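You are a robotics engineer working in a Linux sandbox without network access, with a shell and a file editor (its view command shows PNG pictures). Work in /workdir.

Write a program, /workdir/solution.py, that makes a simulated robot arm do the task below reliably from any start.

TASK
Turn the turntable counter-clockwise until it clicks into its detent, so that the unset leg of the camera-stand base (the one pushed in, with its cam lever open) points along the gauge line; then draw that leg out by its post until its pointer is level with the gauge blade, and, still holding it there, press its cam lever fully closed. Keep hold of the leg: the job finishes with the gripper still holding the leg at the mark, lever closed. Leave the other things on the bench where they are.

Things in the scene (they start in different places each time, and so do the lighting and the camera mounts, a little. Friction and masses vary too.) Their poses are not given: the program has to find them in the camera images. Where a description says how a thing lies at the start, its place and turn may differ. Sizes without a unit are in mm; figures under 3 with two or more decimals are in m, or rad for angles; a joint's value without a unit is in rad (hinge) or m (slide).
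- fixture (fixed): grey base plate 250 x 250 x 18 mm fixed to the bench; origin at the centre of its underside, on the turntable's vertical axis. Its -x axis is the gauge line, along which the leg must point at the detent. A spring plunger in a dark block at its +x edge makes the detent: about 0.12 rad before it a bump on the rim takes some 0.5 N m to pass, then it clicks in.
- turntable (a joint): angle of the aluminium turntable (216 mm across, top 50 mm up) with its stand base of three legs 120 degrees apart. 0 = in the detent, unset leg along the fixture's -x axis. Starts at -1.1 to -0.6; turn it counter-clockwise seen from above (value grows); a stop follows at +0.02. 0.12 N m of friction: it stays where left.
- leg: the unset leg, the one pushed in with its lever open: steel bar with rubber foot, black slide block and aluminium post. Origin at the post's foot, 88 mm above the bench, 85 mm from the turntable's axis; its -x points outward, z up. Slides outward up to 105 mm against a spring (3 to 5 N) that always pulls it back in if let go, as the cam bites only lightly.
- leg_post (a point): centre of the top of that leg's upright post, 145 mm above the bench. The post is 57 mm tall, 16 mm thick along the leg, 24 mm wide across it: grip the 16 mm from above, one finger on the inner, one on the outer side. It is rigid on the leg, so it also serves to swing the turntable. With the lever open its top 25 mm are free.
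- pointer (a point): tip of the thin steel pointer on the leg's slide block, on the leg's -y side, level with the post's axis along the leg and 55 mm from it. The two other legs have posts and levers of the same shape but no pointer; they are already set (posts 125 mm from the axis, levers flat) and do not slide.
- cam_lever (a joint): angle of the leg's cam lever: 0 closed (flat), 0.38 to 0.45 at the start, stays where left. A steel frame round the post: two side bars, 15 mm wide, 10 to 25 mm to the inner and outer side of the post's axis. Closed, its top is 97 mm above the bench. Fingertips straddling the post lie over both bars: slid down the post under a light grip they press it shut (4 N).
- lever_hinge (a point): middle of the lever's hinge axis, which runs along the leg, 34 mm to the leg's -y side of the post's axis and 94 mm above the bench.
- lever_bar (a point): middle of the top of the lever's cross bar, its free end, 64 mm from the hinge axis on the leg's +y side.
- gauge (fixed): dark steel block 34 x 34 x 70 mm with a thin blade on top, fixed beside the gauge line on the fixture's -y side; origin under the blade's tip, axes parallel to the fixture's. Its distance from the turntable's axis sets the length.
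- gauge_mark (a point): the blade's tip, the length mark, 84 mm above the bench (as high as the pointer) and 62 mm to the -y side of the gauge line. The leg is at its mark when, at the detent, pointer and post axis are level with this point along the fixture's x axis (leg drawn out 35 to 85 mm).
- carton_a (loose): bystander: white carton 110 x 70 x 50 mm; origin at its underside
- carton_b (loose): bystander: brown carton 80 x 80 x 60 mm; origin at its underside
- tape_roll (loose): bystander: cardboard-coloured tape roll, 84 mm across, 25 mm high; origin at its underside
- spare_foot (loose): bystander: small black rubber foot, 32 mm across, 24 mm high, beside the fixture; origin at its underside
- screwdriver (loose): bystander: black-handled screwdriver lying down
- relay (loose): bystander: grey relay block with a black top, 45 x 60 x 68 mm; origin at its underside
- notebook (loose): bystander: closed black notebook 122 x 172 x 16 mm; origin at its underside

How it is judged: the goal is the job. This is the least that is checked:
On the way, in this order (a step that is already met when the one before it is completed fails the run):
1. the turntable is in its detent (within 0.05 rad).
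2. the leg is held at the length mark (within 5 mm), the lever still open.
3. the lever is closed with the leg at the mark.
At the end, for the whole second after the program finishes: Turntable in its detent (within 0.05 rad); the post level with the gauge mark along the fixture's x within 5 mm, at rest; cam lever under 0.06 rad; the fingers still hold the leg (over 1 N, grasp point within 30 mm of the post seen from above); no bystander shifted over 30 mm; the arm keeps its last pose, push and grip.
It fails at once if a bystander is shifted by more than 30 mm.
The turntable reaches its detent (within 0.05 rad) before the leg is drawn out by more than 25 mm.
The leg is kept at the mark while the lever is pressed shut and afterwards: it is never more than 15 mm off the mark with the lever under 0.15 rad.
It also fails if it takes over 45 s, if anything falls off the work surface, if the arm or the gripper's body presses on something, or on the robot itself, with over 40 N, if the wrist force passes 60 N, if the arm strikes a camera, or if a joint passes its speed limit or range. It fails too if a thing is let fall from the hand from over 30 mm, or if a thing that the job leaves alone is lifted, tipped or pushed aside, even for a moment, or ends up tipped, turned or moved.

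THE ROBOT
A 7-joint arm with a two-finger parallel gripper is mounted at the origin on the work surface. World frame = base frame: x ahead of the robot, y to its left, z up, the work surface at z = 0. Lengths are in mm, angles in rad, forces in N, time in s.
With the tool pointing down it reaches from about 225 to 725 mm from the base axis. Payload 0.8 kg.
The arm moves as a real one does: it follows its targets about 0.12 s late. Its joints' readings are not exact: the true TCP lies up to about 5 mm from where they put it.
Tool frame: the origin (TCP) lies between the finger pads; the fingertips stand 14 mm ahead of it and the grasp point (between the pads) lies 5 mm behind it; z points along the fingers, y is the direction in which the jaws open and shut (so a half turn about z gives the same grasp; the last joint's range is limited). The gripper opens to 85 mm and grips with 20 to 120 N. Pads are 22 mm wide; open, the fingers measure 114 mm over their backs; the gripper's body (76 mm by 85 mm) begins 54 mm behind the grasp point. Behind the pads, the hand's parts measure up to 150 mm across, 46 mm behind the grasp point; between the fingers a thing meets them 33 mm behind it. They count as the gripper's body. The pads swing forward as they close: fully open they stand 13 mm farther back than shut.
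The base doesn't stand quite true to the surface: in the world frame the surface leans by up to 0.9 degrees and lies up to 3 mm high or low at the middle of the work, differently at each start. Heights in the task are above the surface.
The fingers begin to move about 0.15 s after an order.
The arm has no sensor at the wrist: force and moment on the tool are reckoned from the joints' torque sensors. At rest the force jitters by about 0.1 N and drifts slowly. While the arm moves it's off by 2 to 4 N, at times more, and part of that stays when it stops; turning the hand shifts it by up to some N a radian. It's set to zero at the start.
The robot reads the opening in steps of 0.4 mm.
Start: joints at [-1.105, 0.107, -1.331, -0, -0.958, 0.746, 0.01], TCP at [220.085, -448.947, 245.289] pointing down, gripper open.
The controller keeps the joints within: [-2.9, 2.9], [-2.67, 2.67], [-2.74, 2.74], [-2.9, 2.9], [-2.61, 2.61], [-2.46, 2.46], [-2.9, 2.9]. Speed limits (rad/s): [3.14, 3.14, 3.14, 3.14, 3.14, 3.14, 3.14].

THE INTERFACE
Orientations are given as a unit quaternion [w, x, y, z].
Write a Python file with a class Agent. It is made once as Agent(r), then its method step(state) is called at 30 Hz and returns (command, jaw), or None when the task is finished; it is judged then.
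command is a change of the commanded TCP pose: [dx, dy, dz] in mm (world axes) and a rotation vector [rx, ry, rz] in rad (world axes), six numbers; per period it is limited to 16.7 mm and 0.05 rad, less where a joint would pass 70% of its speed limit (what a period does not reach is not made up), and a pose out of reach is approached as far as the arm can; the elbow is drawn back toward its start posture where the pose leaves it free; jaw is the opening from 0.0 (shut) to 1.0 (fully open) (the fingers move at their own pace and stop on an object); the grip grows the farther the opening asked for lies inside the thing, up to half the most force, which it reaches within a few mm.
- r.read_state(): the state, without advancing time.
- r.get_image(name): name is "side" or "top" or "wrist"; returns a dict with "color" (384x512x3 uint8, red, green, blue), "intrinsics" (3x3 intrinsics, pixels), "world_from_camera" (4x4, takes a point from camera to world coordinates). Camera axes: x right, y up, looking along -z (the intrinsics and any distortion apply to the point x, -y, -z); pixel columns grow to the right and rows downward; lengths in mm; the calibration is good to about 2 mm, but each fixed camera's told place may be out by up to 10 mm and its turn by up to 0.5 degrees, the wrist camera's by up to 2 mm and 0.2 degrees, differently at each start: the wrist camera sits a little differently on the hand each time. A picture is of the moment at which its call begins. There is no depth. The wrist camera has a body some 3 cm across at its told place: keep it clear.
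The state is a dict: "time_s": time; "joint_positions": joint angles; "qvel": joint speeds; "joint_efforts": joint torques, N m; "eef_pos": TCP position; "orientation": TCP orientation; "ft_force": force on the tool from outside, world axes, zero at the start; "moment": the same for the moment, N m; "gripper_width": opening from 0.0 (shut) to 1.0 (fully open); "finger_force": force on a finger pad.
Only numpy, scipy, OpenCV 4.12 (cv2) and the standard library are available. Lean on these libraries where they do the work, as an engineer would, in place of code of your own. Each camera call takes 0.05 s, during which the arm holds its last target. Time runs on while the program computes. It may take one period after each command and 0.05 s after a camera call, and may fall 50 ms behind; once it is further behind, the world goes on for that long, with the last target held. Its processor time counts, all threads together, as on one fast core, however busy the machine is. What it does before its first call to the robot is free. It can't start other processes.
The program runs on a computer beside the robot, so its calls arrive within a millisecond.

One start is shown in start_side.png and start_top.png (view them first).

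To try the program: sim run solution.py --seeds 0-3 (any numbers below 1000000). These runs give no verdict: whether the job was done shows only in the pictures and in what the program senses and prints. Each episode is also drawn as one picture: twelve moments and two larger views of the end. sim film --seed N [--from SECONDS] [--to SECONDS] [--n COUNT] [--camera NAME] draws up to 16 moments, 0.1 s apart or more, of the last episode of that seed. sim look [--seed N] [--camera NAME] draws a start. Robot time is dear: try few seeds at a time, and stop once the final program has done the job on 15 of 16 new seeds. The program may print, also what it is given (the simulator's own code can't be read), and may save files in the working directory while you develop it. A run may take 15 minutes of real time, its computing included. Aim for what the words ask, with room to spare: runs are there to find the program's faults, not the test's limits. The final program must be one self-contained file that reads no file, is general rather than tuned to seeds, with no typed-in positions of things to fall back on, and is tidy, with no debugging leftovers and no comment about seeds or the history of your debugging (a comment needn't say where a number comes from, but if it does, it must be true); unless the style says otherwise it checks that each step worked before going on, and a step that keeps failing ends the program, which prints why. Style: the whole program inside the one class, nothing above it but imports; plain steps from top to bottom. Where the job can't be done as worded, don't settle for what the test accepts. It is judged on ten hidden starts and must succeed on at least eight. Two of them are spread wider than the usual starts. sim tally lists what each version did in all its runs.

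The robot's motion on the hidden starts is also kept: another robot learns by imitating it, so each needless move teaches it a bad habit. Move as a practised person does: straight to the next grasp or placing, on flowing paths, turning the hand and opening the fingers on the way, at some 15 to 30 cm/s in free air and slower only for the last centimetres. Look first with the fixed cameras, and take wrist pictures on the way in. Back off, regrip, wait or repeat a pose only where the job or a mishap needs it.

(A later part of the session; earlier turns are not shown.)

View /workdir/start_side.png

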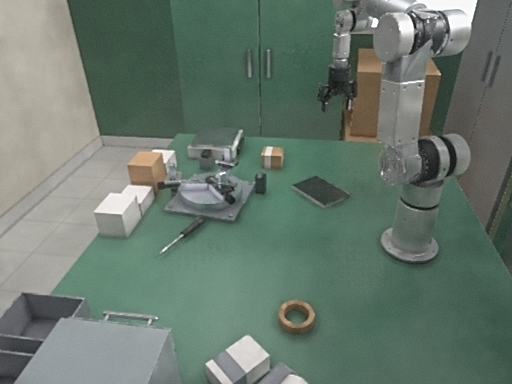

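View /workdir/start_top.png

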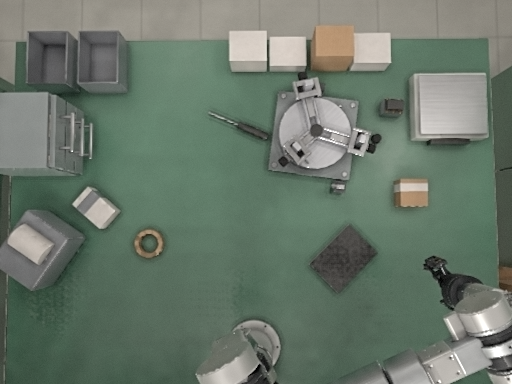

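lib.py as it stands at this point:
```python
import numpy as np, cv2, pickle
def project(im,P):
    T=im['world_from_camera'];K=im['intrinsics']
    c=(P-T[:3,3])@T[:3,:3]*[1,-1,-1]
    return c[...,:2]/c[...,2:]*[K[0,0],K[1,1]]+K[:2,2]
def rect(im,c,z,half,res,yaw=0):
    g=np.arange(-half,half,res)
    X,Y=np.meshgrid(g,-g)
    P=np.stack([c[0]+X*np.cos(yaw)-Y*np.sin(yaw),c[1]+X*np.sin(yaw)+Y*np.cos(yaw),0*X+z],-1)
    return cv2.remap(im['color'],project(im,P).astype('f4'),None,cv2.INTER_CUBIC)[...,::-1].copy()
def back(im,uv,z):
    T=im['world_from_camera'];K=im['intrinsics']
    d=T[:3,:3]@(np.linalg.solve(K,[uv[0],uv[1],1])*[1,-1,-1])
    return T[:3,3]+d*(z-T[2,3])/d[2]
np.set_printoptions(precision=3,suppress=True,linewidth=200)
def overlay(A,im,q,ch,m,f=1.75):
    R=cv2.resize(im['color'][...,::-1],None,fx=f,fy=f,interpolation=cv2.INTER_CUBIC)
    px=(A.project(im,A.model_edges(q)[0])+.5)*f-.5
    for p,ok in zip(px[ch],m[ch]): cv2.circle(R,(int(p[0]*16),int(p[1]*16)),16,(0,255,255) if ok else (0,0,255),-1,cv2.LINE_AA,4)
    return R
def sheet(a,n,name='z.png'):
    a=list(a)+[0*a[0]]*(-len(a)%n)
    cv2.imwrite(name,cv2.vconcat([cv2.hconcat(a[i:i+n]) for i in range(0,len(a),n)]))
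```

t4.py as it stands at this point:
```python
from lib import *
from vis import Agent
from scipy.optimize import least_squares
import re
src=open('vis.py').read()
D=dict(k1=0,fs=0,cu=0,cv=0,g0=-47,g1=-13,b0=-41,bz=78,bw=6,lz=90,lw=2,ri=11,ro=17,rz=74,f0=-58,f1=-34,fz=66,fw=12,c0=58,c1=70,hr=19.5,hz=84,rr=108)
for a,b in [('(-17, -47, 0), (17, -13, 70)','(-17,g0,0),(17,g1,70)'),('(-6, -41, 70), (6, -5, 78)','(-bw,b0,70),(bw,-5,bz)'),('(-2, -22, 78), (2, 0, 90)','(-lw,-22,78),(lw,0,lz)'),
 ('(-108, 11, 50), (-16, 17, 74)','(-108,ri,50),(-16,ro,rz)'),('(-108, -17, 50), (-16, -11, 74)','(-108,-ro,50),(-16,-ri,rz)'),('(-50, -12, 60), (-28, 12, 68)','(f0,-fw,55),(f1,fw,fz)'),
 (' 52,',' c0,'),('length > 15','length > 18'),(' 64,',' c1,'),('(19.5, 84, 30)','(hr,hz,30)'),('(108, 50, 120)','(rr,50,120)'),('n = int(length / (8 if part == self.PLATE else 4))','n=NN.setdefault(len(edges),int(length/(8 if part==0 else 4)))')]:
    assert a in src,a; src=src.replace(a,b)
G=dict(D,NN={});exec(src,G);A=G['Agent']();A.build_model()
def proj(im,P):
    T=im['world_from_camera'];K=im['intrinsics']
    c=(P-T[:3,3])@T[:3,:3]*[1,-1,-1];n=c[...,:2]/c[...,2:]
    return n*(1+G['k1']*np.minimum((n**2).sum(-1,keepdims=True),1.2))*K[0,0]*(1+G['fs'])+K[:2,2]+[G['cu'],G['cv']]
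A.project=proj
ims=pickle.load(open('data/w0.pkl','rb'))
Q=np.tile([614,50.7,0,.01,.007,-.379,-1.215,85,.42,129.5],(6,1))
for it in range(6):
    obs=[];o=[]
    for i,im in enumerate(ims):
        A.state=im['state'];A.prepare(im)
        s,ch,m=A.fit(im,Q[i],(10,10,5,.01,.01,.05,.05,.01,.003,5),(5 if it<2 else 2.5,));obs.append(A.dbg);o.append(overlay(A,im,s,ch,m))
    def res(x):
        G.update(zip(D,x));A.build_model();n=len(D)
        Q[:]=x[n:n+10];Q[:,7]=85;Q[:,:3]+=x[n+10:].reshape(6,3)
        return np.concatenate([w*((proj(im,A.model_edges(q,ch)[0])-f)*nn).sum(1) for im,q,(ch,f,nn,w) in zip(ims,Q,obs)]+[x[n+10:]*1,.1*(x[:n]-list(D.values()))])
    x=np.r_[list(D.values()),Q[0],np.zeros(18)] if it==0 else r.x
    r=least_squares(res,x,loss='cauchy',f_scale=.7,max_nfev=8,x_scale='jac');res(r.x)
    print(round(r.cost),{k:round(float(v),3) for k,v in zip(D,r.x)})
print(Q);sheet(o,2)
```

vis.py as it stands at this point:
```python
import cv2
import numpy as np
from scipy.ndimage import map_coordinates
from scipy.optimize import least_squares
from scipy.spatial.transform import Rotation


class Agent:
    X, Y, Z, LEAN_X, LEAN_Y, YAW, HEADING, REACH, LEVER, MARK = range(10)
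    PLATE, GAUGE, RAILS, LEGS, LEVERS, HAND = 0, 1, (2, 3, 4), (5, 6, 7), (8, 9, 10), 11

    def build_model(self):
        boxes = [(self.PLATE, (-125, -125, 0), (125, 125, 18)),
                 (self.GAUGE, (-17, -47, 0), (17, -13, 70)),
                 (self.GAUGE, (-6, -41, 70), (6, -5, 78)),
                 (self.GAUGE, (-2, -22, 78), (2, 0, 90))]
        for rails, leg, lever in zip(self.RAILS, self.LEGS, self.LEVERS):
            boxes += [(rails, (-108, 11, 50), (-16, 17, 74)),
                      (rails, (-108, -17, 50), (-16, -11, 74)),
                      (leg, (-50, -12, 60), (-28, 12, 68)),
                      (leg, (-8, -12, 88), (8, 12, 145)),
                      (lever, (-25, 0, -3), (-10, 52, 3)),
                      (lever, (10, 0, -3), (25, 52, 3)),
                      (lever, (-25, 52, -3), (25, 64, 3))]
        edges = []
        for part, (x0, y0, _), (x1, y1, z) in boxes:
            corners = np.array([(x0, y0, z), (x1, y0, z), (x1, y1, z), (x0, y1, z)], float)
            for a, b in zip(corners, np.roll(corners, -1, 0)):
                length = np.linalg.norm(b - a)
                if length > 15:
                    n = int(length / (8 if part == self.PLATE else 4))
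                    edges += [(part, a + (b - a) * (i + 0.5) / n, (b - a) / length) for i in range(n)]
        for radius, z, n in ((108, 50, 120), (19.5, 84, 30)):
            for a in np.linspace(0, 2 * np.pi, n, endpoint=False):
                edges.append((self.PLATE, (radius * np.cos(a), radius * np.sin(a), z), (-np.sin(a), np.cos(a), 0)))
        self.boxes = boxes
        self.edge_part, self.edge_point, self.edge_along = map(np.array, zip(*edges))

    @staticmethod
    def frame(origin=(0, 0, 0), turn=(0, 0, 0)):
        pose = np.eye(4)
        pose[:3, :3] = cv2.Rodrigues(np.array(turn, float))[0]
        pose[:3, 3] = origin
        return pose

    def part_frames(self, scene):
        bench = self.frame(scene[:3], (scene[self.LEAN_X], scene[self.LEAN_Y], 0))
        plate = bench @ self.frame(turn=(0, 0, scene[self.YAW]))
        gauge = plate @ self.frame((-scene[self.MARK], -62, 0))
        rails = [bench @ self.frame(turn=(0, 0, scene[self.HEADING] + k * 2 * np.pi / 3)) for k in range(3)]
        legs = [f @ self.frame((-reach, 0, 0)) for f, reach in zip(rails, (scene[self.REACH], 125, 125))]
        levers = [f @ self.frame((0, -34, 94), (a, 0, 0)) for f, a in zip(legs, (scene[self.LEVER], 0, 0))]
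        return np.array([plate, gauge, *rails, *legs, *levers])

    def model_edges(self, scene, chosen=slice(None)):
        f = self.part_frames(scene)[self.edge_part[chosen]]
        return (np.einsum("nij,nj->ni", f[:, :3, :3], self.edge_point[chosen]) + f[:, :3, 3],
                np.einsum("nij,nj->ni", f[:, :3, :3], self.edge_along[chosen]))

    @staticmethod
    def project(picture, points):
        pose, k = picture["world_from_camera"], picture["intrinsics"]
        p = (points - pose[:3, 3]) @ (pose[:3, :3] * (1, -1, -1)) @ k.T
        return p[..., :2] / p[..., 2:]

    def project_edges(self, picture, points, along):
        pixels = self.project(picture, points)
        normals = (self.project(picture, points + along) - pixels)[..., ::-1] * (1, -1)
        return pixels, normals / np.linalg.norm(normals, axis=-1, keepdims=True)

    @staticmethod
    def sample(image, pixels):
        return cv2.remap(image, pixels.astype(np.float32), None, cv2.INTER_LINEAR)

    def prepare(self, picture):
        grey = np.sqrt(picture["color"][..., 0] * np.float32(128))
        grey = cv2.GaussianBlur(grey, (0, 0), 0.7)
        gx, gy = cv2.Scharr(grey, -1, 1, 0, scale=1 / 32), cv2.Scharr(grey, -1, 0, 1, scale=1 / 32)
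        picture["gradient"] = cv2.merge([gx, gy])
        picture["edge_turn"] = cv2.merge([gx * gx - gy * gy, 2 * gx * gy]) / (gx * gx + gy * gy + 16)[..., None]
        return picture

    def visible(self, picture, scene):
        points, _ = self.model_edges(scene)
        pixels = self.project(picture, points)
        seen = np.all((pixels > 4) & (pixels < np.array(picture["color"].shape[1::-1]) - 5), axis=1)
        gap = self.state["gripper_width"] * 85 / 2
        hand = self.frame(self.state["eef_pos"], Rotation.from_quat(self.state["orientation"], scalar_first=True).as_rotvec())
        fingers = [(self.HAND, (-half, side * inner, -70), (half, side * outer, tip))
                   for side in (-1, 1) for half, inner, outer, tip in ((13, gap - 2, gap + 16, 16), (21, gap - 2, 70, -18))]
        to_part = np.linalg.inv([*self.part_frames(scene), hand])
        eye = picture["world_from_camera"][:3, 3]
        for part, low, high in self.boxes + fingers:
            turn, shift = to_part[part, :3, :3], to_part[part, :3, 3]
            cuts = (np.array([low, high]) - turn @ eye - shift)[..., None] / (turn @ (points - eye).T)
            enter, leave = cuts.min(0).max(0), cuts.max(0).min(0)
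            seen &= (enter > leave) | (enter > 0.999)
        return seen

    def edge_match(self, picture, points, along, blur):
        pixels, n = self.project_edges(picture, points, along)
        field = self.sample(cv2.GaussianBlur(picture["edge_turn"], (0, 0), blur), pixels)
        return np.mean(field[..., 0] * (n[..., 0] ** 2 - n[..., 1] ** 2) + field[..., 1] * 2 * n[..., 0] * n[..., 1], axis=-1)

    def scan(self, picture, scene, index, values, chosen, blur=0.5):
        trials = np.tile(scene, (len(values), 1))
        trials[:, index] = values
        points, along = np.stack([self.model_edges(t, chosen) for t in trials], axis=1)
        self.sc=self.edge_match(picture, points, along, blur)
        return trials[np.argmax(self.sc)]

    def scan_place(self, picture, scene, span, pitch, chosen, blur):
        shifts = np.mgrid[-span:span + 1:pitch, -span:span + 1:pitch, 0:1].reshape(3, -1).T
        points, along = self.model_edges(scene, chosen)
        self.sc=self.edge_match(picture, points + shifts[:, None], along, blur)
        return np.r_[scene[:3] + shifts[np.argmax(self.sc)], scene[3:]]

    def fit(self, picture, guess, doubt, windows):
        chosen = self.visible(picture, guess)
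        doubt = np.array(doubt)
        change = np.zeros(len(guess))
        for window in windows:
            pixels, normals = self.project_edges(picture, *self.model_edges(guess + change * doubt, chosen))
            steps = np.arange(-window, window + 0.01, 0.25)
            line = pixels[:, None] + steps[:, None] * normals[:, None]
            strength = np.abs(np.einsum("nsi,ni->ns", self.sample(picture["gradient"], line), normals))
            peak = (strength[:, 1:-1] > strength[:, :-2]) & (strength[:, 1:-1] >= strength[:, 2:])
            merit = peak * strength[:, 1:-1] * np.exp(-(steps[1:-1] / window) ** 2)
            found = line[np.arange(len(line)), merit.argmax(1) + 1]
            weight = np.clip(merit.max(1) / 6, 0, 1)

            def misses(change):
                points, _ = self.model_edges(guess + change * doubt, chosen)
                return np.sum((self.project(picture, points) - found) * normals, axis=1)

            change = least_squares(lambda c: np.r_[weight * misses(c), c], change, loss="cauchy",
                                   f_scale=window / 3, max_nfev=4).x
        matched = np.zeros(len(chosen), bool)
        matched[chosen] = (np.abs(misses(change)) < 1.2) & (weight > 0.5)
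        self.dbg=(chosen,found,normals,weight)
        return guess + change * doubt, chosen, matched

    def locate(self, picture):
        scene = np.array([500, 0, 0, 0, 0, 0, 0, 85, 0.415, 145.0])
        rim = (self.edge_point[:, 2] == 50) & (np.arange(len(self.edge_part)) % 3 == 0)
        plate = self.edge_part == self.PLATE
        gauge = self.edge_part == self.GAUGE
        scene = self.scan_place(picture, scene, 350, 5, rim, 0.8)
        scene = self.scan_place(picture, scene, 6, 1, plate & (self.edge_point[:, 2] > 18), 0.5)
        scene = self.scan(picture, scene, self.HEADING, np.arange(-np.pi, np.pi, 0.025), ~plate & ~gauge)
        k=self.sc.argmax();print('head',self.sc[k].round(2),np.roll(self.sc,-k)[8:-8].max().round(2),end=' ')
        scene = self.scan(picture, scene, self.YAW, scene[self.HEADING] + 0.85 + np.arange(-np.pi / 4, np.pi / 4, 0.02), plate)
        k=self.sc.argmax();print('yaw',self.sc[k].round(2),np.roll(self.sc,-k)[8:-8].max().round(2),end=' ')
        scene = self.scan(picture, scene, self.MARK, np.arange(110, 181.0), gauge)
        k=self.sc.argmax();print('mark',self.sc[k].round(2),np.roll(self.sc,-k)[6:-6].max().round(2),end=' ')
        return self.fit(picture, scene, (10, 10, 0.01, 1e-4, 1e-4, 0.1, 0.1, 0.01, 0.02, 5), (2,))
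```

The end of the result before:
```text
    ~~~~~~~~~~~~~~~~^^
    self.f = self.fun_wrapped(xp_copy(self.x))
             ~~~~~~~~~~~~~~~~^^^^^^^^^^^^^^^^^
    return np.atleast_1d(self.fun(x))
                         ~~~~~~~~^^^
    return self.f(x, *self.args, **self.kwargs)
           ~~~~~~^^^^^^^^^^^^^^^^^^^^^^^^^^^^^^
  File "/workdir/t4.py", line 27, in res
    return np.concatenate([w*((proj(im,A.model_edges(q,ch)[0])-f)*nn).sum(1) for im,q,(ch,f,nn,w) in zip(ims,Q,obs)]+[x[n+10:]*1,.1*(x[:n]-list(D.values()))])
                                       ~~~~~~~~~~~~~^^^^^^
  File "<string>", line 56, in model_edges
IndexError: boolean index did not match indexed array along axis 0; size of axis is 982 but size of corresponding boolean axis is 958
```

```bash
cd /workdir; sed -i "s/'length > 18'/'NN.setdefault((\"k\",next(cnt)),length>15)'),('edges = \[\]','edges=[];cnt=iter(range(999))'/; s/r=least_squares(res,x,loss='cauchy',f_scale=.7,max_nfev=8,x_scale='jac')/W=1\/np.sqrt(1+(res(x)\/(1.5 if it<2 else .7))**2);r=least_squares(lambda x:W*res(x),x,max_nfev=3,x_scale='jac')/; s/for it in range(6)/for it in range(12)/" t4.py; OMP_NUM_THREADS=1 python3 t4.py 2>&1 | tail -12
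```

```text
170 {'k1': -0.006, 'fs': -0.022, 'cu': -1.572, 'cv': -1.709, 'g0': -44.946, 'g1': -11.434, 'b0': -41.004, 'bz': 76.263, 'bw': 6.207, 'lz': 89.732, 'lw': 2.366, 'ri': 11.719, 'ro': 17.348, 'rz': 73.477, 'f0': -58.018, 'f1': -35.42, 'fz': 67.688, 'fw': 13.24, 'c0': 58.195, 'c1': 70.233, 'hr': 19.301, 'hz': 81.756, 'rr': 107.138}
170 {'k1': -0.006, 'fs': -0.023, 'cu': -1.571, 'cv': -1.831, 'g0': -44.951, 'g1': -11.43, 'b0': -41.003, 'bz': 76.234, 'bw': 6.204, 'lz': 89.779, 'lw': 2.382, 'ri': 11.718, 'ro': 17.358, 'rz': 73.44, 'f0': -58.033, 'f1': -35.439, 'fz': 67.583, 'fw': 13.257, 'c0': 58.242, 'c1': 70.225, 'hr': 19.301, 'hz': 81.701, 'rr': 107.13}
169 {'k1': -0.006, 'fs': -0.023, 'cu': -1.593, 'cv': -1.927, 'g0': -44.95, 'g1': -11.423, 'b0': -41.0, 'bz': 76.233, 'bw': 6.207, 'lz': 89.876, 'lw': 2.404, 'ri': 11.72, 'ro': 17.363, 'rz': 73.401, 'f0': -58.049, 'f1': -35.441, 'fz': 67.493, 'fw': 13.274, 'c0': 58.266, 'c1': 70.216, 'hr': 19.309, 'hz': 81.651, 'rr': 107.121}
168 {'k1': -0.006, 'fs': -0.024, 'cu': -1.592, 'cv': -2.02, 'g0': -44.938, 'g1': -11.435, 'b0': -41.001, 'bz': 76.223, 'bw': 6.206, 'lz': 89.987, 'lw': 2.423, 'ri': 11.718, 'ro': 17.369, 'rz': 73.366, 'f0': -58.045, 'f1': -35.455, 'fz': 67.385, 'fw': 13.295, 'c0': 58.313, 'c1': 70.219, 'hr': 19.309, 'hz': 81.616, 'rr': 107.115}
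168 {'k1': -0.006, 'fs': -0.024, 'cu': -1.601, 'cv': -2.107, 'g0': -44.933, 'g1': -11.426, 'b0': -41.0, 'bz': 76.224, 'bw': 6.203, 'lz': 90.103, 'lw': 2.443, 'ri': 11.716, 'ro': 17.37, 'rz': 73.338, 'f0': -58.041, 'f1': -35.467, 'fz': 67.296, 'fw': 13.317, 'c0': 58.316, 'c1': 70.22, 'hr': 19.31, 'hz': 81.607, 'rr': 107.113}
168 {'k1': -0.006, 'fs': -0.025, 'cu': -1.543, 'cv': -2.21, 'g0': -44.937, 'g1': -11.421, 'b0': -40.999, 'bz': 76.25, 'bw': 6.196, 'lz': 90.277, 'lw': 2.464, 'ri': 11.716, 'ro': 17.37, 'rz': 73.308, 'f0': -58.049, 'f1': -35.481, 'fz': 67.236, 'fw': 13.344, 'c0': 58.331, 'c1': 70.233, 'hr': 19.312, 'hz': 81.602, 'rr': 107.113}
[[610.608  51.454  11.882   0.011   0.001  -0.378  -1.207  85.      0.408 128.919]
 [613.005  51.683   9.352   0.011   0.001  -0.378  -1.207  85.      0.408 128.919]
 [613.935  51.131   8.546   0.011   0.001  -0.378  -1.207  85.      0.408 128.919]
 [613.975  50.991   7.061   0.011   0.001  -0.378  -1.207  85.      0.408 128.919]
 [612.032  51.134   7.807   0.011   0.001  -0.378  -1.207  85.      0.408 128.919]
 [611.973  51.024   6.775   0.011   0.001  -0.378  -1.207  85.      0.408 128.919]]
```

```bash
cd /workdir; sed -i "s/rr=108)/rr=108,pw=125,lo=25,li=10)/; s/(' 52,',' c0,'),/(' 52,',' c0,'),('(-125, -125, 0), (125, 125, 18)','(-pw,-pw,0),(pw,pw,18)'),('(-25,','(-lo,'),('(25,','(lo,'),('(-10,','(-li,'),('(10, 0','(li, 0'),/; s/x\[n+10:\]\*1,/x[n+10:]*3,/; s/;r=least_squares(lambda/;W[-len(D)-18:]=1;r=least_squares(lambda/" t4.py; OMP_NUM_THREADS=1 python3 t4.py 2>&1 | tail -7; sed "s/(1+G\['fs'\])/1/; s/+\[G\['cu'\],G\['cv'\]\]//" t4.py > t5.py;  OMP_NUM_THREADS=1 python3 t5.py 2>&1 | tail -7
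```

```text
182 {'k1': -0.006, 'fs': 0.0, 'cu': 0.793, 'cv': 1.741, 'g0': -44.723, 'g1': -11.311, 'b0': -40.996, 'bz': 76.738, 'bw': 6.199, 'lz': 91.947, 'lw': 2.491, 'ri': 11.689, 'ro': 17.309, 'rz': 73.829, 'f0': -57.9, 'f1': -34.999, 'fz': 67.601, 'fw': 13.22, 'c0': 58.155, 'c1': 70.279, 'hr': 19.25, 'hz': 82.134, 'rr': 106.767, 'pw': 124.309, 'lo': 24.931, 'li': 10.095}
[[612.173  48.911   1.005   0.004   0.006  -0.378  -1.208  85.      0.438 128.833]
 [612.786  48.748   0.61    0.004   0.006  -0.378  -1.208  85.      0.438 128.833]
 [613.111  48.698   0.587   0.004   0.006  -0.378  -1.208  85.      0.438 128.833]
 [613.18   48.912   0.456   0.004   0.006  -0.378  -1.208  85.      0.438 128.833]
 [612.612  49.25    0.818   0.004   0.006  -0.378  -1.208  85.      0.438 128.833]
 [612.381  49.31    0.686   0.004   0.006  -0.378  -1.208  85.      0.438 128.833]]
196 {'k1': -0.008, 'fs': 0.0, 'cu': 0.0, 'cv': -0.0, 'g0': -44.719, 'g1': -11.267, 'b0': -41.004, 'bz': 76.599, 'bw': 6.196, 'lz': 91.121, 'lw': 2.433, 'ri': 11.684, 'ro': 17.317, 'rz': 73.634, 'f0': -57.779, 'f1': -35.066, 'fz': 67.465, 'fw': 13.297, 'c0': 58.199, 'c1': 70.222, 'hr': 19.246, 'hz': 81.946, 'rr': 106.708, 'pw': 124.271, 'lo': 24.932, 'li': 10.057}
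[[611.997  50.82    2.043   0.007   0.004  -0.378  -1.207  85.      0.418 128.725]
 [613.549  50.35    1.637   0.007   0.004  -0.378  -1.207  85.      0.418 128.725]
 [614.124  49.993   1.615   0.007   0.004  -0.378  -1.207  85.      0.418 128.725]
 [614.008  49.98    1.392   0.007   0.004  -0.378  -1.207  85.      0.418 128.725]
 [612.531  50.576   1.723   0.007   0.004  -0.378  -1.207  85.      0.418 128.725]
 [612.312  50.472   1.602   0.007   0.004  -0.378  -1.207  85.      0.418 128.725]]
```

```bash
cd /workdir; cat > mk.py <<'E'
import re
v=open('vis.py').read()
for a,b in [('(-17, -47, 0), (17, -13, 70)','(-17, -45, 0), (17, -11, 70)'),('(6, -5, 78)','(6, -5, 76.5)'),('(-2, -22, 78), (2, 0, 90)','(-2.3, -22, 76.5), (2.3, 0, 91)'),
 ('(-108, 11, 50), (-16, 17, 74)','(-108, 11.7, 50), (-16, 17.3, 74)'),('(-108, -17, 50), (-16, -11, 74)','(-108, -17.3, 50), (-16, -11.7, 74)'),('(-50, -12, 60), (-28, 12, 68)','(-58, -13, 60), (-35, 13, 67)'),
 (' 52,',' 58,'),(' 64,',' 70,'),('(19.5, 84, 30)','(19.3, 82, 30)'),('(108, 50, 120)','(107, 50, 120)'),('(-125, -125, 0), (125, 125, 18)','(-124.4, -124.4, 0), (124.4, 124.4, 18)')]:
    v=v.replace(a,b)
head,rest=v.split('    def build_model')
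mid='''    GRASP_Z, PRESSED_Z = 139, 111
    JAW_CLEAR, JAW_FIRM, JAW_LIGHT = 42, 10, 15.5

    def __init__(self, r):
        self.robot = r
        self.build_model()
        self.script = self.run()

    def step(self, state):
        self.state = state
        return next(self.script, None)

    def run(self):
        self.scene, seen, matched = self.locate(self.take("top"))
        self.jaw = 85
        for _ in range(30):
            yield np.zeros(6), 1
        self.target = self.hand_pose()
        yield from self.approach()
        self.jaw = self.JAW_FIRM
        for _ in range(25):
            yield self.command(self.target)
        self.look()
        s = self.scene
        yield from self.carry(s[self.YAW], 88, 1.3)
        for _ in range(8):
            yield self.command(self.target)
        self.look()
        s = self.scene
        yield from self.carry(s[self.YAW], s[self.MARK], 0.9)
        for _ in range(8):
            yield self.command(self.target)
        self.look()
        for self.jaw in (13, 14, 15, 15.5, 16, 16.5, 16, 15.5):
            for _ in range(10):
                yield self.command(self.target)
        f0 = self.state["ft_force"][2]
        for _ in range(50):
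            yield self.command(self.target @ self.frame((0, 0, 0.7)))
            if self.state["ft_force"][2] - f0 > 25:
                break
        for _ in range(8):
            yield self.command(self.target)
        self.scene[self.LEVER] = 0
        self.look()
        self.jaw = self.JAW_FIRM
        for _ in range(30):
            yield self.command(self.target)
        self.look()

    def approach(self):
        start, goal = self.target, self.grasp_pose(self.scene)
        u = np.linspace(0, 1, 400)
        across, down = 1 - (1 - u) ** 3, u ** 6
        gap = goal[:3, 3] - start[:3, 3]
        way = np.r_[0, np.cumsum(np.hypot(np.diff(across) * np.hypot(*gap[:2]), np.diff(down) * gap[2]))]
        looks = [120, 20]
        gone = speed = 0
        while gone < way[-1]:
            speed = min(speed + 700 / 30, 280, np.sqrt(2 * 250 * (way[-1] - gone)))
            gone += speed / 30
            a, d = np.interp(gone, way, across), np.interp(gone, way, down)
            if looks and (1 - a) * np.hypot(*gap[:2]) < looks[0]:
                self.look(len(looks) == 2)
                looks.pop(0)
                self.jaw = self.JAW_CLEAR
            goal = self.blend(goal, self.grasp_pose(self.scene), 0.2)
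            pose = self.blend(start, goal, a)
            pose[2, 3] = start[2, 3] + d * (goal[2, 3] - start[2, 3])
            yield self.command(pose)

    def carry(self, heading, reach, seconds):
        start, end = self.scene.copy(), self.scene.copy()
        end[[self.HEADING, self.REACH]] = heading, reach
        hold = np.linalg.inv(self.grasp_pose(start)) @ self.target
        for u in np.linspace(0, 1, int(seconds * 30) + 1)[1:]:
            self.scene = start + (end - start) * u * u * (3 - 2 * u)
            yield self.command(self.grasp_pose(self.scene) @ hold)

    def look(self, first=False):
        picture = self.take("wrist")
        scene = self.scene
        if first:
            scene = self.scan_place(picture, scene, 30, 3, self.visible(picture, scene), 1.5)
        self.scene, seen, matched = self.fit(picture, scene, (5, 5, 3, 0.005, 0.005, 0.02, 0.03, 2, 0.03, 1), (6, 3, 2))

    def take(self, camera):
        self.state = self.robot.read_state()
        return self.prepare(self.robot.get_image(camera))

    def grasp_pose(self, scene):
        return self.part_frames(scene)[self.LEGS[0]] @ [[0, 1, 0, 0], [1, 0, 0, 0], [0, 0, -1, self.GRASP_Z], [0, 0, 0, 1]]

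    def hand_pose(self):
        return self.frame(self.state["eef_pos"], Rotation.from_quat(self.state["orientation"], scalar_first=True).as_rotvec())

    @staticmethod
    def offset(a, b):
        return np.r_[b[:3, 3] - a[:3, 3], Rotation.from_matrix(b[:3, :3] @ a[:3, :3].T).as_rotvec()]

    def blend(self, a, b, share):
        move = self.offset(a, b) * share
        pose = self.frame(turn=move[3:]) @ a
        pose[:3, 3] = a[:3, 3] + move[:3]
        return pose

    def command(self, pose):
        move = self.offset(self.target, pose)
        self.target = pose
        return move, self.jaw / 85

'''
rest=re.sub(r'\n +(k=self.sc.argmax|self.dbg).*','',rest)
open('solution.py','w').write(head+mid+'    def build_model'+rest)
E
python3 mk.py
cat > hook.py <<'E'

import pickle, time
Base = Agent
class Agent(Base):
    def __init__(s, r):
        Base.__init__(s, r); s.LOG=[]; s.FITS=[]
    def fit(s, picture, guess, *a, **k):
        out = Base.fit(s, picture, guess, *a, **k)
        s.FITS.append(dict(im={n:picture[n] for n in ('color','intrinsics','world_from_camera')},state=s.state,guess=guess.copy(),out=[o.copy() for o in out]))
        return out
    def step(s, st):
        t=time.process_time(); out = Base.step(s, st)
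        s.LOG.append(dict(st,target=getattr(s,'target',np.full((4,4),np.nan)).copy(),jaw=getattr(s,'jaw',85),cpu=time.process_time()-t))
        if out is None:
            np.set_printoptions(precision=3,suppress=True,linewidth=200)
            for f in s.FITS: print('%5.2f'%f['state']['time_s'],f['out'][0],f['out'][1].sum(),f['out'][2].sum(),'gauge',f['out'][1][s.edge_part==1].sum(),f['out'][2][s.edge_part==1].sum())
            name='data/r_%d.pkl'%int(abs(s.FITS[0]['im']['world_from_camera']).sum()*1e4%1e6)
            pickle.dump((s.LOG,s.FITS),open(name,'wb')); print('LOG',name)
        return out
E
cat > dev.sh <<'E'
cat solution.py hook.py $2 > dev.py; sim run dev.py --seeds $1 > out.txt
awk '/^seed [0-9]+:/{s=$2+0} /LOG/{system("mv "$2" data/s"s".pkl")}' out.txt; grep -v -e LOG -e printed: out.txt
E
cat > log.py <<'E'
from lib import *
import sys
from scipy.spatial.transform import Rotation as Ro
L,F=pickle.load(open(f'data/s{sys.argv[1]}.pkl','rb'))
np.set_printoptions(formatter={'float':'{:6.1f}'.format})
for s in L[::int(sys.argv[4])]:
    if float(sys.argv[2])<=s['time_s']<=float(sys.argv[3]):
        R=Ro.from_quat(s['orientation'],scalar_first=True)
        print('%5.2f'%s['time_s'],s['eef_pos'],'err',R.inv().apply(s['target'][:3,3]-s['eef_pos']),'F',R.inv().apply(s['ft_force']),'jaw %.1f %.1f ff %.1f'%(s['jaw'],s['gripper_width']*85,s['finger_force']))
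E
cat > ov.py <<'E'
from lib import *
import sys
from solution import Agent
A=Agent(None);o=[]
for s in sys.argv[3:]:
    L,F=pickle.load(open(f'data/s{s}.pkl','rb'))
    o+=[overlay(A,f['im'],*f['out'],f=float(sys.argv[1])) for f in F[1:]]
sheet(o,int(sys.argv[2]))
E
bash dev.sh 0; python3 log.py 0 0 20 3; python3 ov.py 1.2 3 0
```

View /workdir/z.png

```text
seed 0: ran (14.52 s, 0.19 s of it while the program computed)
  peaks (forces smoothed over 0.04 s; joint_speed as a share of its limit): {'wrist_N': 29.7, 'joint_speed': 0.34}
     0.00 [622.592  48.045   0.      0.     -0.     -0.394  -1.229  85.      0.413 129.95 ] 839 712 gauge 58 46
     3.41 [611.941  49.162   0.517   0.008   0.002  -0.379  -1.207  85.338   0.418 128.489] 549 424 gauge 51 42
     3.86 [612.618  48.386  -0.061   0.013   0.006  -0.378  -1.207  85.3     0.433 128.42 ] 598 486 gauge 44 31
     5.58 [613.133  47.858  -0.097   0.016   0.003  -0.376  -1.209  85.387   0.424 128.42 ] 284 195 gauge 0 0
     7.19 [613.449  48.412  -0.109   0.015   0.01   -0.376  -0.358  87.346   0.414 128.42 ] 299 201 gauge 0 0
     8.41 [613.338  48.579   0.626   0.011   0.01   -0.376  -0.364 125.595   0.421 129.194] 300 190 gauge 12 10
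    12.12 [613.232  48.394   0.223   0.012   0.012  -0.376  -0.379 127.46    0.139 129.558] 325 216 gauge 10 9
    13.18 [613.177  48.403   0.272   0.012   0.012  -0.376  -0.382 127.575   0.145 129.495] 312 208 gauge 7 7
seed 0 drawn, picture: /workdir/pics/film_14_0.png
1 run
 0.00 [ 218.1 -443.9  235.1] err [   nan    nan    nan] F [   0.0    0.0    0.0] jaw 85.0 85.1 ff 0.0
 0.34 [ 218.0 -443.5  234.6] err [   nan    nan    nan] F [   0.4    0.6    0.5] jaw 85.0 85.1 ff 0.0
 0.44 [ 218.2 -443.9  235.4] err [   nan    nan    nan] F [   0.6    0.6    0.0] jaw 85.0 85.1 ff 0.0
 0.54 [ 218.0 -443.6  234.7] err [   nan    nan    nan] F [   0.6    0.6    0.5] jaw 85.0 85.1 ff 0.0
 0.64 [ 218.1 -443.9  235.2] err [   nan    nan    nan] F [   0.8    0.5    0.0] jaw 85.0 85.1 ff 0.0
 0.74 [ 218.0 -443.6  234.8] err [   nan    nan    nan] F [   0.6    0.2    0.5] jaw 85.0 85.1 ff 0.0
 0.84 [ 218.1 -443.8  235.2] err [   nan    nan    nan] F [   0.7    0.2    0.1] jaw 85.0 85.1 ff 0.0
 0.94 [ 218.0 -443.7  234.9] err [   nan    nan    nan] F [   0.9    0.3    0.3] jaw 85.0 85.1 ff 0.0
 1.04 [ 218.1 -443.8  235.1] err [   nan    nan    nan] F [   0.7    0.1    0.0] jaw 85.0 85.1 ff 0.0
 1.14 [ 218.0 -443.7  234.9] err [   nan    nan    nan] F [   0.8   -0.0    0.4] jaw 85.0 85.1 ff 0.0
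 1.24 [ 218.1 -443.8  235.0] err [  -0.4   -0.7    0.0] F [   0.8   -0.0    0.2] jaw 85.0 85.1 ff 0.0
 1.34 [ 218.1 -443.7  235.0] err [  -3.9   -6.7    0.0] F [   1.1    0.2    0.3] jaw 85.0 85.1 ff 0.0
 1.44 [ 221.0 -441.9  237.2] err [ -10.5  -15.4    2.3] F [   1.0    1.0    0.9] jaw 85.0 85.1 ff 0.0
 1.54 [ 228.3 -434.1  241.5] err [ -16.7  -24.0    6.7] F [   1.0    1.7    0.3] jaw 85.0 85.1 ff 0.0
 1.64 [ 238.8 -419.0  243.4] err [ -20.1  -32.4    8.4] F [   0.8    0.8    0.4] jaw 85.0 85.1 ff 0.0
 1.74 [ 252.5 -398.2  243.9] err [ -19.6  -36.2    9.0] F [  -0.1    0.7    1.2] jaw 85.0 85.1 ff 0.0
 1.84 [ 267.7 -375.1  244.5] err [ -17.6  -37.6    9.5] F [  -0.6    1.4    0.9] jaw 85.0 85.1 ff 0.0
 1.94 [ 283.0 -351.8  244.7] err [ -15.4  -38.7    9.7] F [  -0.9    1.0    1.1] jaw 85.0 85.1 ff 0.0
 2.04 [ 298.4 -328.4  244.8] err [ -13.0  -39.6    9.9] F [  -1.8    1.1    1.6] jaw 85.0 85.1 ff 0.0
 2.14 [ 313.7 -305.0  244.9] err [ -10.6  -40.4   10.0] F [  -2.1    1.7    2.2] jaw 85.0 85.1 ff 0.0
 2.24 [ 329.0 -281.7  245.0] err [  -8.1  -41.0   10.0] F [  -2.8    2.3    1.0] jaw 85.0 85.1 ff 0.0
 2.34 [ 344.3 -258.4  245.0] err [  -5.7  -41.5   10.1] F [  -2.5    2.2    1.5] jaw 85.0 85.1 ff 0.0
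 2.44 [ 359.6 -235.0  245.0] err [  -3.2  -41.9   10.1] F [  -2.9    2.4    1.1] jaw 85.0 85.1 ff 0.0
 2.54 [ 374.2 -211.3  244.9] err [   0.2  -42.1   10.0] F [  -2.7    2.7    0.8] jaw 85.0 85.1 ff 0.0
 2.64 [ 388.7 -187.6  244.1] err [   3.7  -42.1    9.2] F [  -2.3    2.3    0.9] jaw 85.0 85.1 ff 0.0
 2.74 [ 404.0 -164.4  244.1] err [   6.1  -42.0    9.2] F [  -3.8    2.9    1.2] jaw 85.0 85.1 ff 0.0
 2.84 [ 419.3 -141.1  244.0] err [   8.6  -41.7    9.2] F [  -3.9    3.2    0.9] jaw 85.0 85.1 ff 0.0
 2.94 [ 434.6 -117.8  243.9] err [  11.2  -41.2    9.1] F [  -3.3    2.1    0.4] jaw 85.0 85.1 ff 0.0
 3.04 [ 449.9  -94.5  243.7] err [  13.7  -40.6    9.1] F [  -3.9    1.6    0.8] jaw 85.0 85.1 ff 0.0
 3.14 [ 465.1  -71.2  243.5] err [  16.2  -39.8    8.9] F [  -4.3    3.5    1.2] jaw 85.0 85.1 ff 0.0
 3.24 [ 480.4  -47.8  243.3] err [  18.6  -38.8    8.8] F [  -4.9    2.8    0.2] jaw 85.0 85.1 ff 0.0
 3.34 [ 495.7  -24.5  242.9] err [  21.0  -37.6    8.7] F [  -5.9    2.4    0.5] jaw 85.0 85.1 ff 0.0
 3.49 [ 518.6   10.1  241.8] err [  12.3  -25.0    8.0] F [  -4.9   -0.8   -0.2] jaw 42.0 85.1 ff 0.0
 3.59 [ 524.3   21.7  241.7] err [  20.6  -35.6    8.5] F [  -8.2    3.4    1.0] jaw 42.0 85.1 ff 0.0
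 3.69 [ 536.7   44.6  242.6] err [  22.9  -33.7   11.2] F [  -6.9    1.0    0.8] jaw 42.0 75.0 ff 0.0
 3.79 [ 548.8   66.6  240.5] err [  24.5  -30.5   12.7] F [  -7.0    2.2    0.7] jaw 42.0 61.2 ff 0.0
 3.94 [ 566.7   97.6  234.8] err [  15.0  -16.1   16.2] F [  -5.3    0.0    0.3] jaw 42.0 42.2 ff 0.0
 4.04 [ 572.5  106.5  230.3] err [  13.7  -13.9   28.5] F [  -8.6    0.9   -0.8] jaw 42.0 42.2 ff 0.0
 4.14 [ 580.5  116.8  218.2] err [   4.4   -7.5   32.8] F [  -6.5   -0.1   -0.9] jaw 42.0 42.2 ff 0.0
 4.24 [ 582.4  119.7  200.2] err [   2.3   -5.6   28.9] F [  -6.1    0.7   -0.1] jaw 42.0 42.2 ff 0.0
 4.34 [ 583.8  119.9  186.0] err [   1.1   -6.0   26.2] F [  -6.8    0.8    0.9] jaw 42.0 42.2 ff 0.0
 4.44 [ 584.4  120.6  174.1] err [   0.3   -5.6   23.4] F [  -6.7    0.8    0.8] jaw 42.0 42.2 ff 0.0
 4.54 [ 584.6  120.5  164.3] err [   0.2   -5.7   19.9] F [  -6.8    1.0   -0.1] jaw 42.0 42.2 ff 0.0
 4.64 [ 584.8  120.8  157.1] err [   0.0   -5.5   16.4] F [  -7.2    0.9    0.0] jaw 42.0 42.2 ff 0.0
 4.74 [ 584.9  120.7  152.4] err [  -0.0   -5.7   12.3] F [  -7.1    0.8   -0.1] jaw 10.0 42.2 ff 0.0
 4.84 [ 584.9  120.8  150.6] err [   0.0   -5.6   10.5] F [  -7.1    0.7    0.0] jaw 10.0 42.2 ff 0.0
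 4.94 [ 585.5  121.0  151.0] err [  -0.6   -5.7   10.9] F [  -7.1    0.6    0.2] jaw 10.0 36.2 ff 0.0
 5.04 [ 584.4  123.9  151.3] err [  -0.7   -2.5   11.2] F [  -7.4   -4.8   -1.9] jaw 10.0 21.3 ff 3.2
 5.14 [ 583.6  126.4  151.8] err [  -0.8    0.2   11.6] F [  -8.4   -5.4   -0.4] jaw 10.0 13.8 ff 63.4
 5.24 [ 583.6  126.5  151.7] err [  -0.8    0.3   11.6] F [  -9.1   -3.4   -5.2] jaw 10.0 13.8 ff 64.1
 5.34 [ 583.6  126.5  151.7] err [  -0.8    0.3   11.6] F [  -8.9   -3.4   -4.6] jaw 10.0 13.8 ff 64.1
 5.44 [ 583.6  126.5  151.7] err [  -0.8    0.2   11.6] F [  -9.0   -3.9   -4.9] jaw 10.0 13.8 ff 64.1
 5.54 [ 583.6  126.5  151.7] err [  -0.8    0.2   11.6] F [  -8.8   -4.2   -4.8] jaw 10.0 13.8 ff 64.1
 5.69 [ 583.6  126.5  151.7] err [  -2.1    0.2   11.6] F [  -8.9   -3.8   -4.8] jaw 10.0 13.8 ff 64.1
 5.79 [ 583.6  126.5  151.7] err [  -5.4    0.1   11.5] F [  -8.1   -4.1   -5.3] jaw 10.0 13.8 ff 64.2
 5.89 [ 581.4  125.7  151.7] err [  -8.2    0.1   11.4] F [  -7.4   -4.0   -5.3] jaw 10.0 13.8 ff 64.2
 5.99 [ 577.4  123.9  151.7] err [ -10.4    0.0   11.4] F [  -6.6   -4.5   -5.2] jaw 10.0 13.8 ff 64.2
 6.09 [ 572.1  121.2  151.7] err [ -12.0   -0.2   11.4] F [  -6.1   -5.0   -3.8] jaw 10.0 13.8 ff 64.1
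 6.19 [ 566.0  117.4  151.7] err [ -13.0   -0.4   11.4] F [  -5.7   -4.4   -3.9] jaw 10.0 13.8 ff 64.1
 6.29 [ 559.7  112.7  151.7] err [ -13.4   -0.7   11.4] F [  -5.3   -4.6   -3.4] jaw 10.0 13.8 ff 64.0
 6.39 [ 553.6  107.2  151.7] err [ -13.2   -1.1   11.4] F [  -5.0   -4.2   -3.5] jaw 10.0 13.8 ff 63.9
 6.49 [ 548.0  101.1  151.7] err [ -12.5   -1.6   11.5] F [  -4.9   -4.7   -3.7] jaw 10.0 13.8 ff 63.9
 6.59 [ 543.3   94.9  151.7] err [ -11.2   -2.1   11.6] F [  -4.5   -4.8   -3.3] jaw 10.0 13.8 ff 63.9
 6.69 [ 539.6   88.9  151.6] err [  -9.3   -2.6   11.7] F [  -3.7   -4.7   -2.8] jaw 10.0 13.8 ff 63.8
 6.79 [ 537.9   85.9  151.6] err [  -9.2   -2.9   11.7] F [  -1.6   -4.7   -1.6] jaw 10.0 13.8 ff 63.8
 6.89 [ 535.1   79.7  151.6] err [  -3.3   -3.2   11.9] F [  -4.4   -4.5   -2.8] jaw 10.0 13.8 ff 63.9
 6.99 [ 534.5   78.3  151.6] err [  -1.8   -3.2   12.0] F [  -3.4   -4.6   -2.9] jaw 10.0 13.8 ff 63.9
 7.09 [ 534.2   77.5  151.5] err [  -0.9   -3.2   12.0] F [  -2.6   -5.2   -4.0] jaw 10.0 13.8 ff 64.1
 7.19 [ 534.1   77.2  151.5] err [  -0.5   -3.4   12.0] F [  -1.8   -5.5   -5.1] jaw 10.0 13.8 ff 64.2
 7.34 [ 534.1   77.1  151.5] err [  -0.4   -5.7   12.0] F [  -1.6   -5.5   -5.3] jaw 10.0 13.8 ff 64.2
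 7.44 [ 533.9   77.0  151.5] err [  -0.1  -10.1   11.9] F [  -1.4   -3.8   -4.1] jaw 10.0 13.8 ff 64.1
 7.54 [ 533.7   77.1  151.5] err [   0.1  -15.8   11.7] F [  -1.3    0.6   -1.2] jaw 10.0 13.8 ff 63.8
 7.64 [ 530.1   78.5  151.6] err [   0.3  -18.6   11.6] F [  -1.8    2.3   -0.3] jaw 10.0 13.8 ff 63.7
 7.74 [ 523.9   80.8  151.6] err [   0.7  -18.8   11.5] F [  -2.1    2.6    0.1] jaw 10.0 13.8 ff 63.7
 7.84 [ 517.6   83.3  151.7] err [   1.0  -18.3   11.5] F [  -2.8    2.9    0.3] jaw 10.0 13.8 ff 63.7
 7.94 [ 511.7   85.8  151.7] err [   1.1  -16.8   11.5] F [  -3.1    3.1    0.9] jaw 10.0 13.8 ff 63.6
 8.04 [ 506.5   88.0  151.7] err [   1.1  -14.3   11.5] F [  -3.1    3.0    0.8] jaw 10.0 13.8 ff 63.6
 8.14 [ 502.9   89.5  151.8] err [   1.0  -11.0   11.5] F [  -3.2    2.9    0.8] jaw 10.0 13.8 ff 63.6
 8.24 [ 501.4   90.2  151.8] err [   0.9   -9.3   11.6] F [  -3.5    2.8    0.6] jaw 10.0 13.8 ff 63.6
 8.34 [ 501.3   90.2  151.8] err [   0.9   -9.2   11.6] F [  -3.4    2.9    0.3] jaw 10.0 13.8 ff 63.7
 8.49 [ 501.3   90.2  151.8] err [   0.9   -9.2   11.6] F [  -3.4    3.1    0.3] jaw 13.0 13.8 ff 63.7
 8.59 [ 501.3   90.2  151.8] err [   0.9   -9.2   11.6] F [  -3.4    3.0    0.2] jaw 13.0 13.8 ff 63.7
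 8.69 [ 501.3   90.2  151.8] err [   0.9   -9.2   11.6] F [  -3.4    3.0    0.1] jaw 13.0 13.8 ff 63.7
 8.79 [ 501.3   90.2  151.8] err [   0.9   -9.2   11.6] F [  -3.4    3.0    0.1] jaw 14.0 13.8 ff 63.7
 8.89 [ 501.3   90.2  151.8] err [   0.9   -9.2   11.6] F [  -3.4    3.0    0.0] jaw 14.0 13.8 ff 63.7
 8.99 [ 501.3   90.2  151.7] err [   0.9   -9.2   11.5] F [  -3.4    3.0    0.4] jaw 14.0 14.2 ff 55.0
 9.09 [ 501.3   90.2  151.7] err [   0.9   -9.2   11.5] F [  -3.5    2.9    0.1] jaw 14.0 14.2 ff 54.9
 9.19 [ 501.3   90.2  151.7] err [   0.9   -9.2   11.5] F [  -3.6    2.9    0.0] jaw 15.0 14.2 ff 54.9
 9.29 [ 501.3   90.3  151.6] err [   0.9   -9.2   11.4] F [  -3.8    3.0    2.1] jaw 15.0 14.9 ff 36.3
 9.39 [ 501.3   90.3  151.6] err [   0.9   -9.2   11.4] F [  -3.6    2.6    0.4] jaw 15.0 14.9 ff 27.9
 9.49 [ 501.3   90.3  151.6] err [   0.9   -9.2   11.4] F [  -3.8    2.7    0.8] jaw 15.5 14.9 ff 27.9
 9.59 [ 501.3   90.3  151.6] err [   0.9   -9.2   11.4] F [  -3.7    2.7    0.8] jaw 15.5 14.9 ff 27.9
 9.69 [ 501.4   90.3  151.5] err [   0.8   -9.3   11.3] F [  -3.7    2.4    1.0] jaw 15.5 15.7 ff 16.0
 9.79 [ 501.4   90.3  151.5] err [   0.8   -9.2   11.3] F [  -3.8    2.4    1.4] jaw 16.0 15.7 ff 16.0
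 9.89 [ 501.4   90.3  151.5] err [   0.8   -9.3   11.3] F [  -3.9    2.4    1.1] jaw 16.0 15.7 ff 16.0
 9.99 [ 501.3   89.9  151.5] err [   1.1   -9.3   11.3] F [  -4.9    2.2    0.5] jaw 16.0 16.0 ff 7.8
10.09 [ 501.1   89.6  151.5] err [   1.5   -9.3   11.3] F [  -5.1    2.0    0.9] jaw 16.0 16.0 ff 8.6
10.19 [ 501.1   89.6  151.5] err [   1.5   -9.2   11.3] F [  -4.3    2.8    1.2] jaw 16.5 16.0 ff 8.7
10.29 [ 501.0   89.7  151.5] err [   1.4   -9.1   11.3] F [  -3.9    2.4    1.9] jaw 16.5 16.4 ff 4.1
10.39 [ 501.0   89.7  151.4] err [   1.4   -9.1   11.3] F [  -3.8    2.3    1.6] jaw 16.5 16.4 ff 2.5
10.49 [ 501.0   89.7  151.4] err [   1.4   -9.1   11.2] F [  -3.9    2.2    1.1] jaw 16.0 16.4 ff 2.5
10.59 [ 501.0   89.7  151.4] err [   1.4   -9.1   11.2] F [  -3.8    2.3    1.1] jaw 16.0 16.4 ff 2.5
10.69 [ 501.0   89.7  151.4] err [   1.4   -9.2   11.3] F [  -3.9    2.3    1.3] jaw 16.0 16.0 ff 7.4
10.79 [ 501.0   89.7  151.4] err [   1.4   -9.2   11.3] F [  -4.0    2.3    1.2] jaw 15.5 16.0 ff 7.5
10.89 [ 501.0   89.7  151.4] err [   1.4   -9.2   11.3] F [  -4.0    2.3    1.0] jaw 15.5 16.0 ff 7.5
10.99 [ 501.0   89.7  151.5] err [   1.4   -9.2   11.3] F [  -3.9    2.5    0.9] jaw 15.5 15.7 ff 14.2
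11.09 [ 501.0   89.7  151.5] err [   1.4   -9.2   11.3] F [  -3.9    2.5    1.0] jaw 15.5 15.7 ff 14.2
11.19 [ 501.0   89.7  151.5] err [   1.3   -9.2   13.4] F [  -3.9    2.5    0.8] jaw 15.5 15.7 ff 14.2
11.29 [ 501.0   89.7  151.4] err [   1.3   -9.2   15.4] F [  -3.9    2.5   -2.3] jaw 15.5 15.7 ff 14.5
11.39 [ 501.0   89.7  151.4] err [   1.2   -9.3   17.5] F [  -4.7    1.3   -7.2] jaw 15.5 15.7 ff 14.9
11.49 [ 501.9   89.4  151.3] err [   1.1  -10.3   19.5] F [  -5.8    0.9  -11.0] jaw 15.5 15.7 ff 15.4
11.59 [ 503.1   89.2  151.2] err [   0.7  -11.6   21.4] F [  -6.1    0.7  -14.7] jaw 15.5 15.7 ff 15.5
11.69 [ 504.6   89.2  151.1] err [  -0.0  -13.2   23.3] F [  -6.5    0.5  -18.5] jaw 15.5 15.7 ff 14.8
11.79 [ 506.3   89.1  151.0] err [  -0.7  -14.9   25.2] F [  -6.7    1.0  -22.1] jaw 15.5 15.7 ff 14.4
11.89 [ 508.0   89.1  150.9] err [  -1.4  -16.7   25.6] F [  -6.9    1.4  -26.1] jaw 15.5 15.7 ff 14.0
11.99 [ 509.2   89.0  150.8] err [  -1.8  -17.8   25.4] F [  -6.8    1.7  -27.3] jaw 15.5 15.7 ff 13.8
12.09 [ 509.2   89.0  150.8] err [  -1.9  -17.9   25.4] F [  -6.9    1.6  -27.5] jaw 15.5 15.7 ff 13.8
12.24 [ 509.3   89.0  150.8] err [  -1.9  -17.9   25.4] F [  -7.0    1.5  -27.4] jaw 10.0 15.7 ff 13.8
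12.34 [ 509.3   89.0  151.0] err [  -1.9  -18.0   25.6] F [  -7.1    1.3  -30.8] jaw 10.0 14.6 ff 42.3
12.44 [ 509.5   89.2  151.1] err [  -2.1  -18.1   25.6] F [  -6.3    1.6  -28.8] jaw 10.0 14.2 ff 62.7
12.54 [ 509.5   89.2  151.1] err [  -2.1  -18.1   25.6] F [  -6.4    1.9  -28.2] jaw 10.0 14.2 ff 62.7
12.64 [ 509.5   89.2  151.1] err [  -2.1  -18.1   25.6] F [  -6.4    1.8  -28.7] jaw 10.0 14.2 ff 62.7
12.74 [ 509.5   89.2  151.1] err [  -2.1  -18.1   25.6] F [  -6.5    1.9  -28.7] jaw 10.0 14.2 ff 62.7
12.84 [ 509.5   89.2  151.1] err [  -2.1  -18.1   25.6] F [  -6.4    1.9  -28.7] jaw 10.0 14.2 ff 62.7
12.94 [ 509.5   89.2  151.1] err [  -2.1  -18.1   25.6] F [  -6.4    1.9  -28.6] jaw 10.0 14.2 ff 62.7
13.04 [ 509.5   89.2  151.1] err [  -2.1  -18.1   25.6] F [  -6.4    1.9  -28.7] jaw 10.0 14.2 ff 62.7
13.14 [ 509.5   89.2  151.1] err [  -2.1  -18.1   25.6] F [  -6.4    2.0  -28.6] jaw 10.0 14.2 ff 62.7
```

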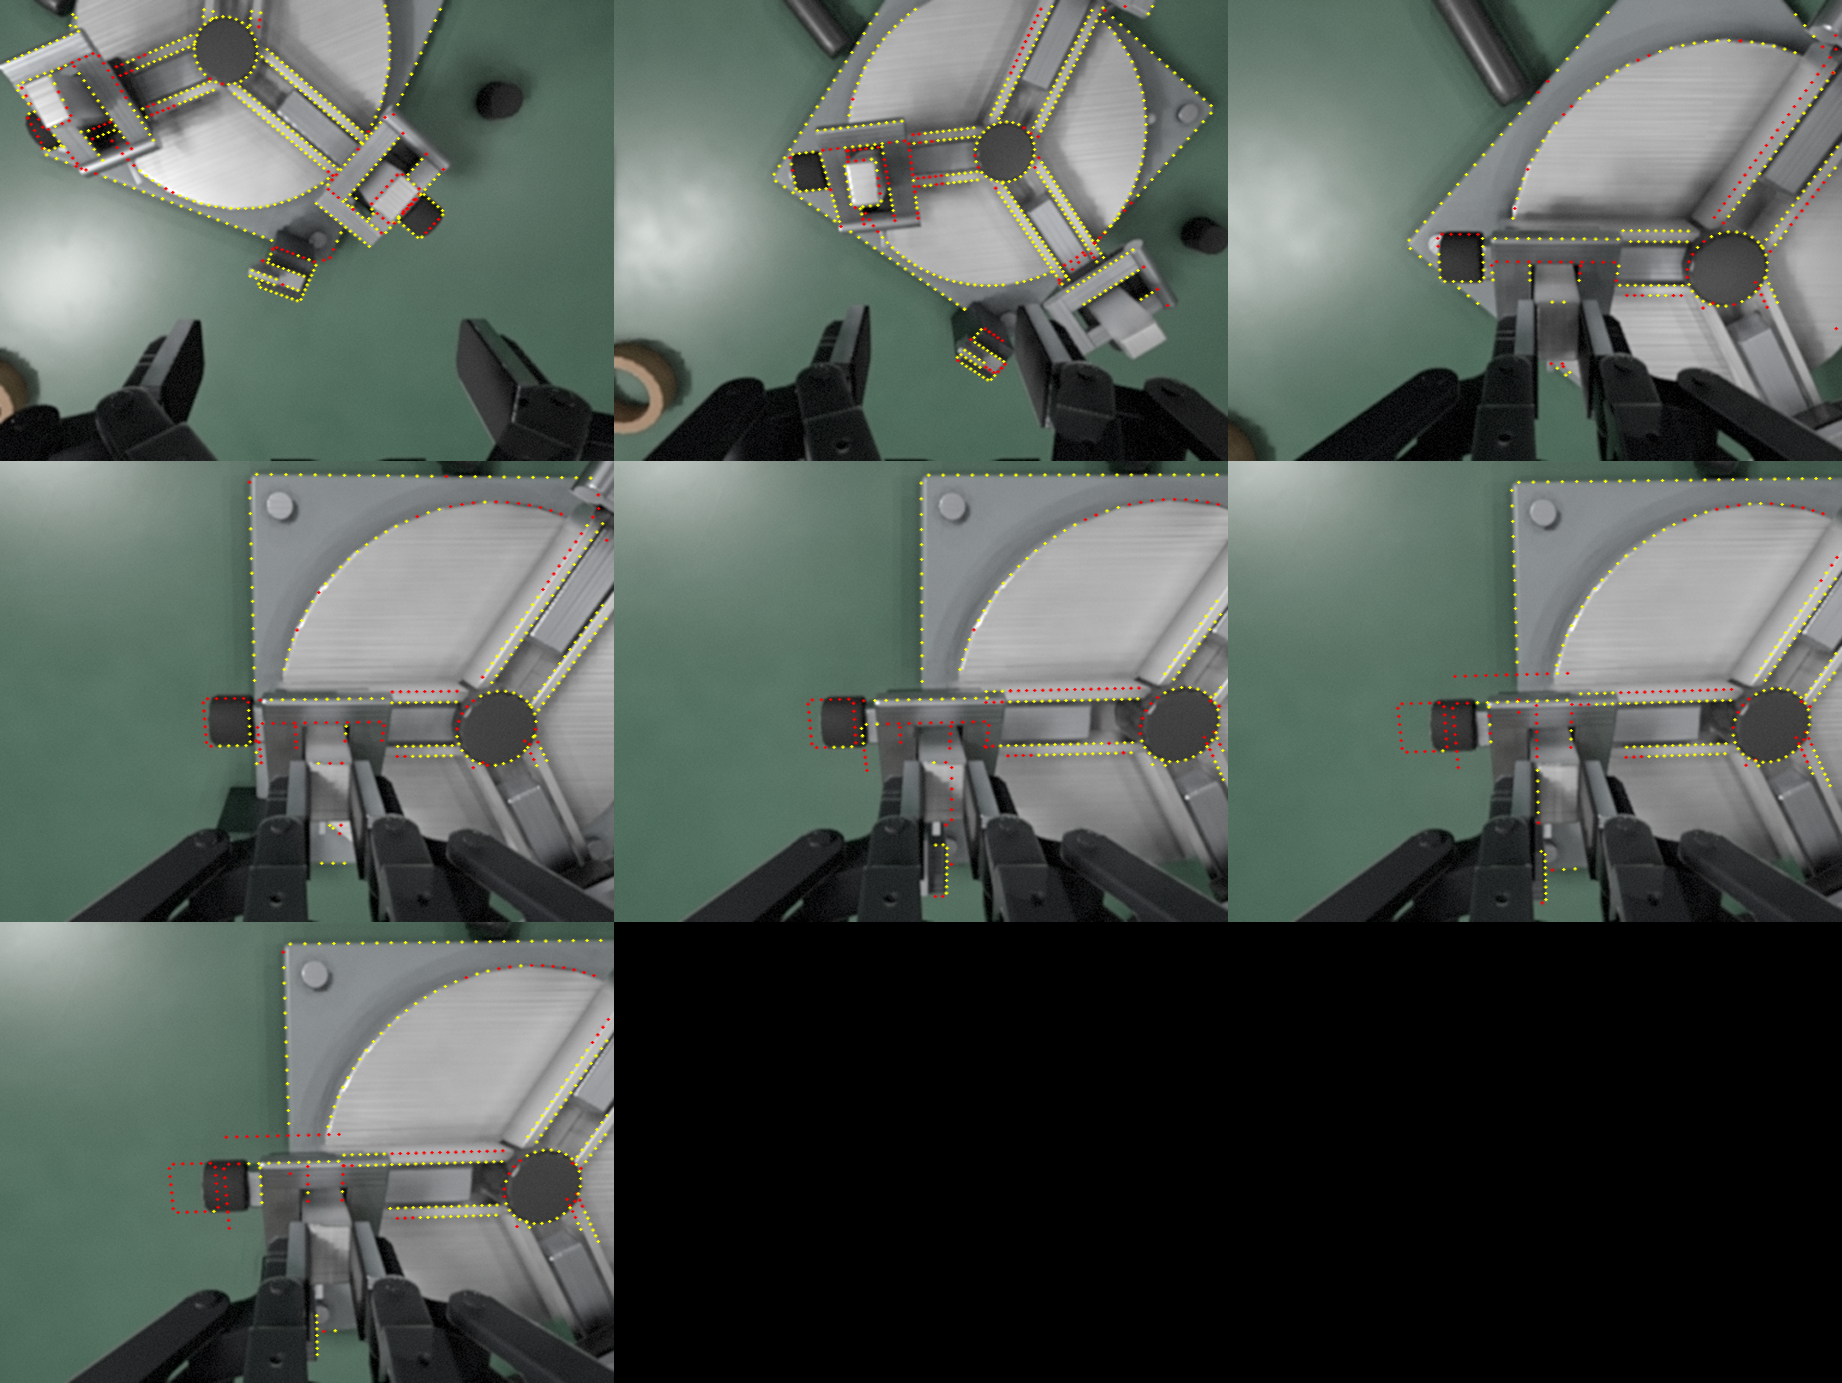

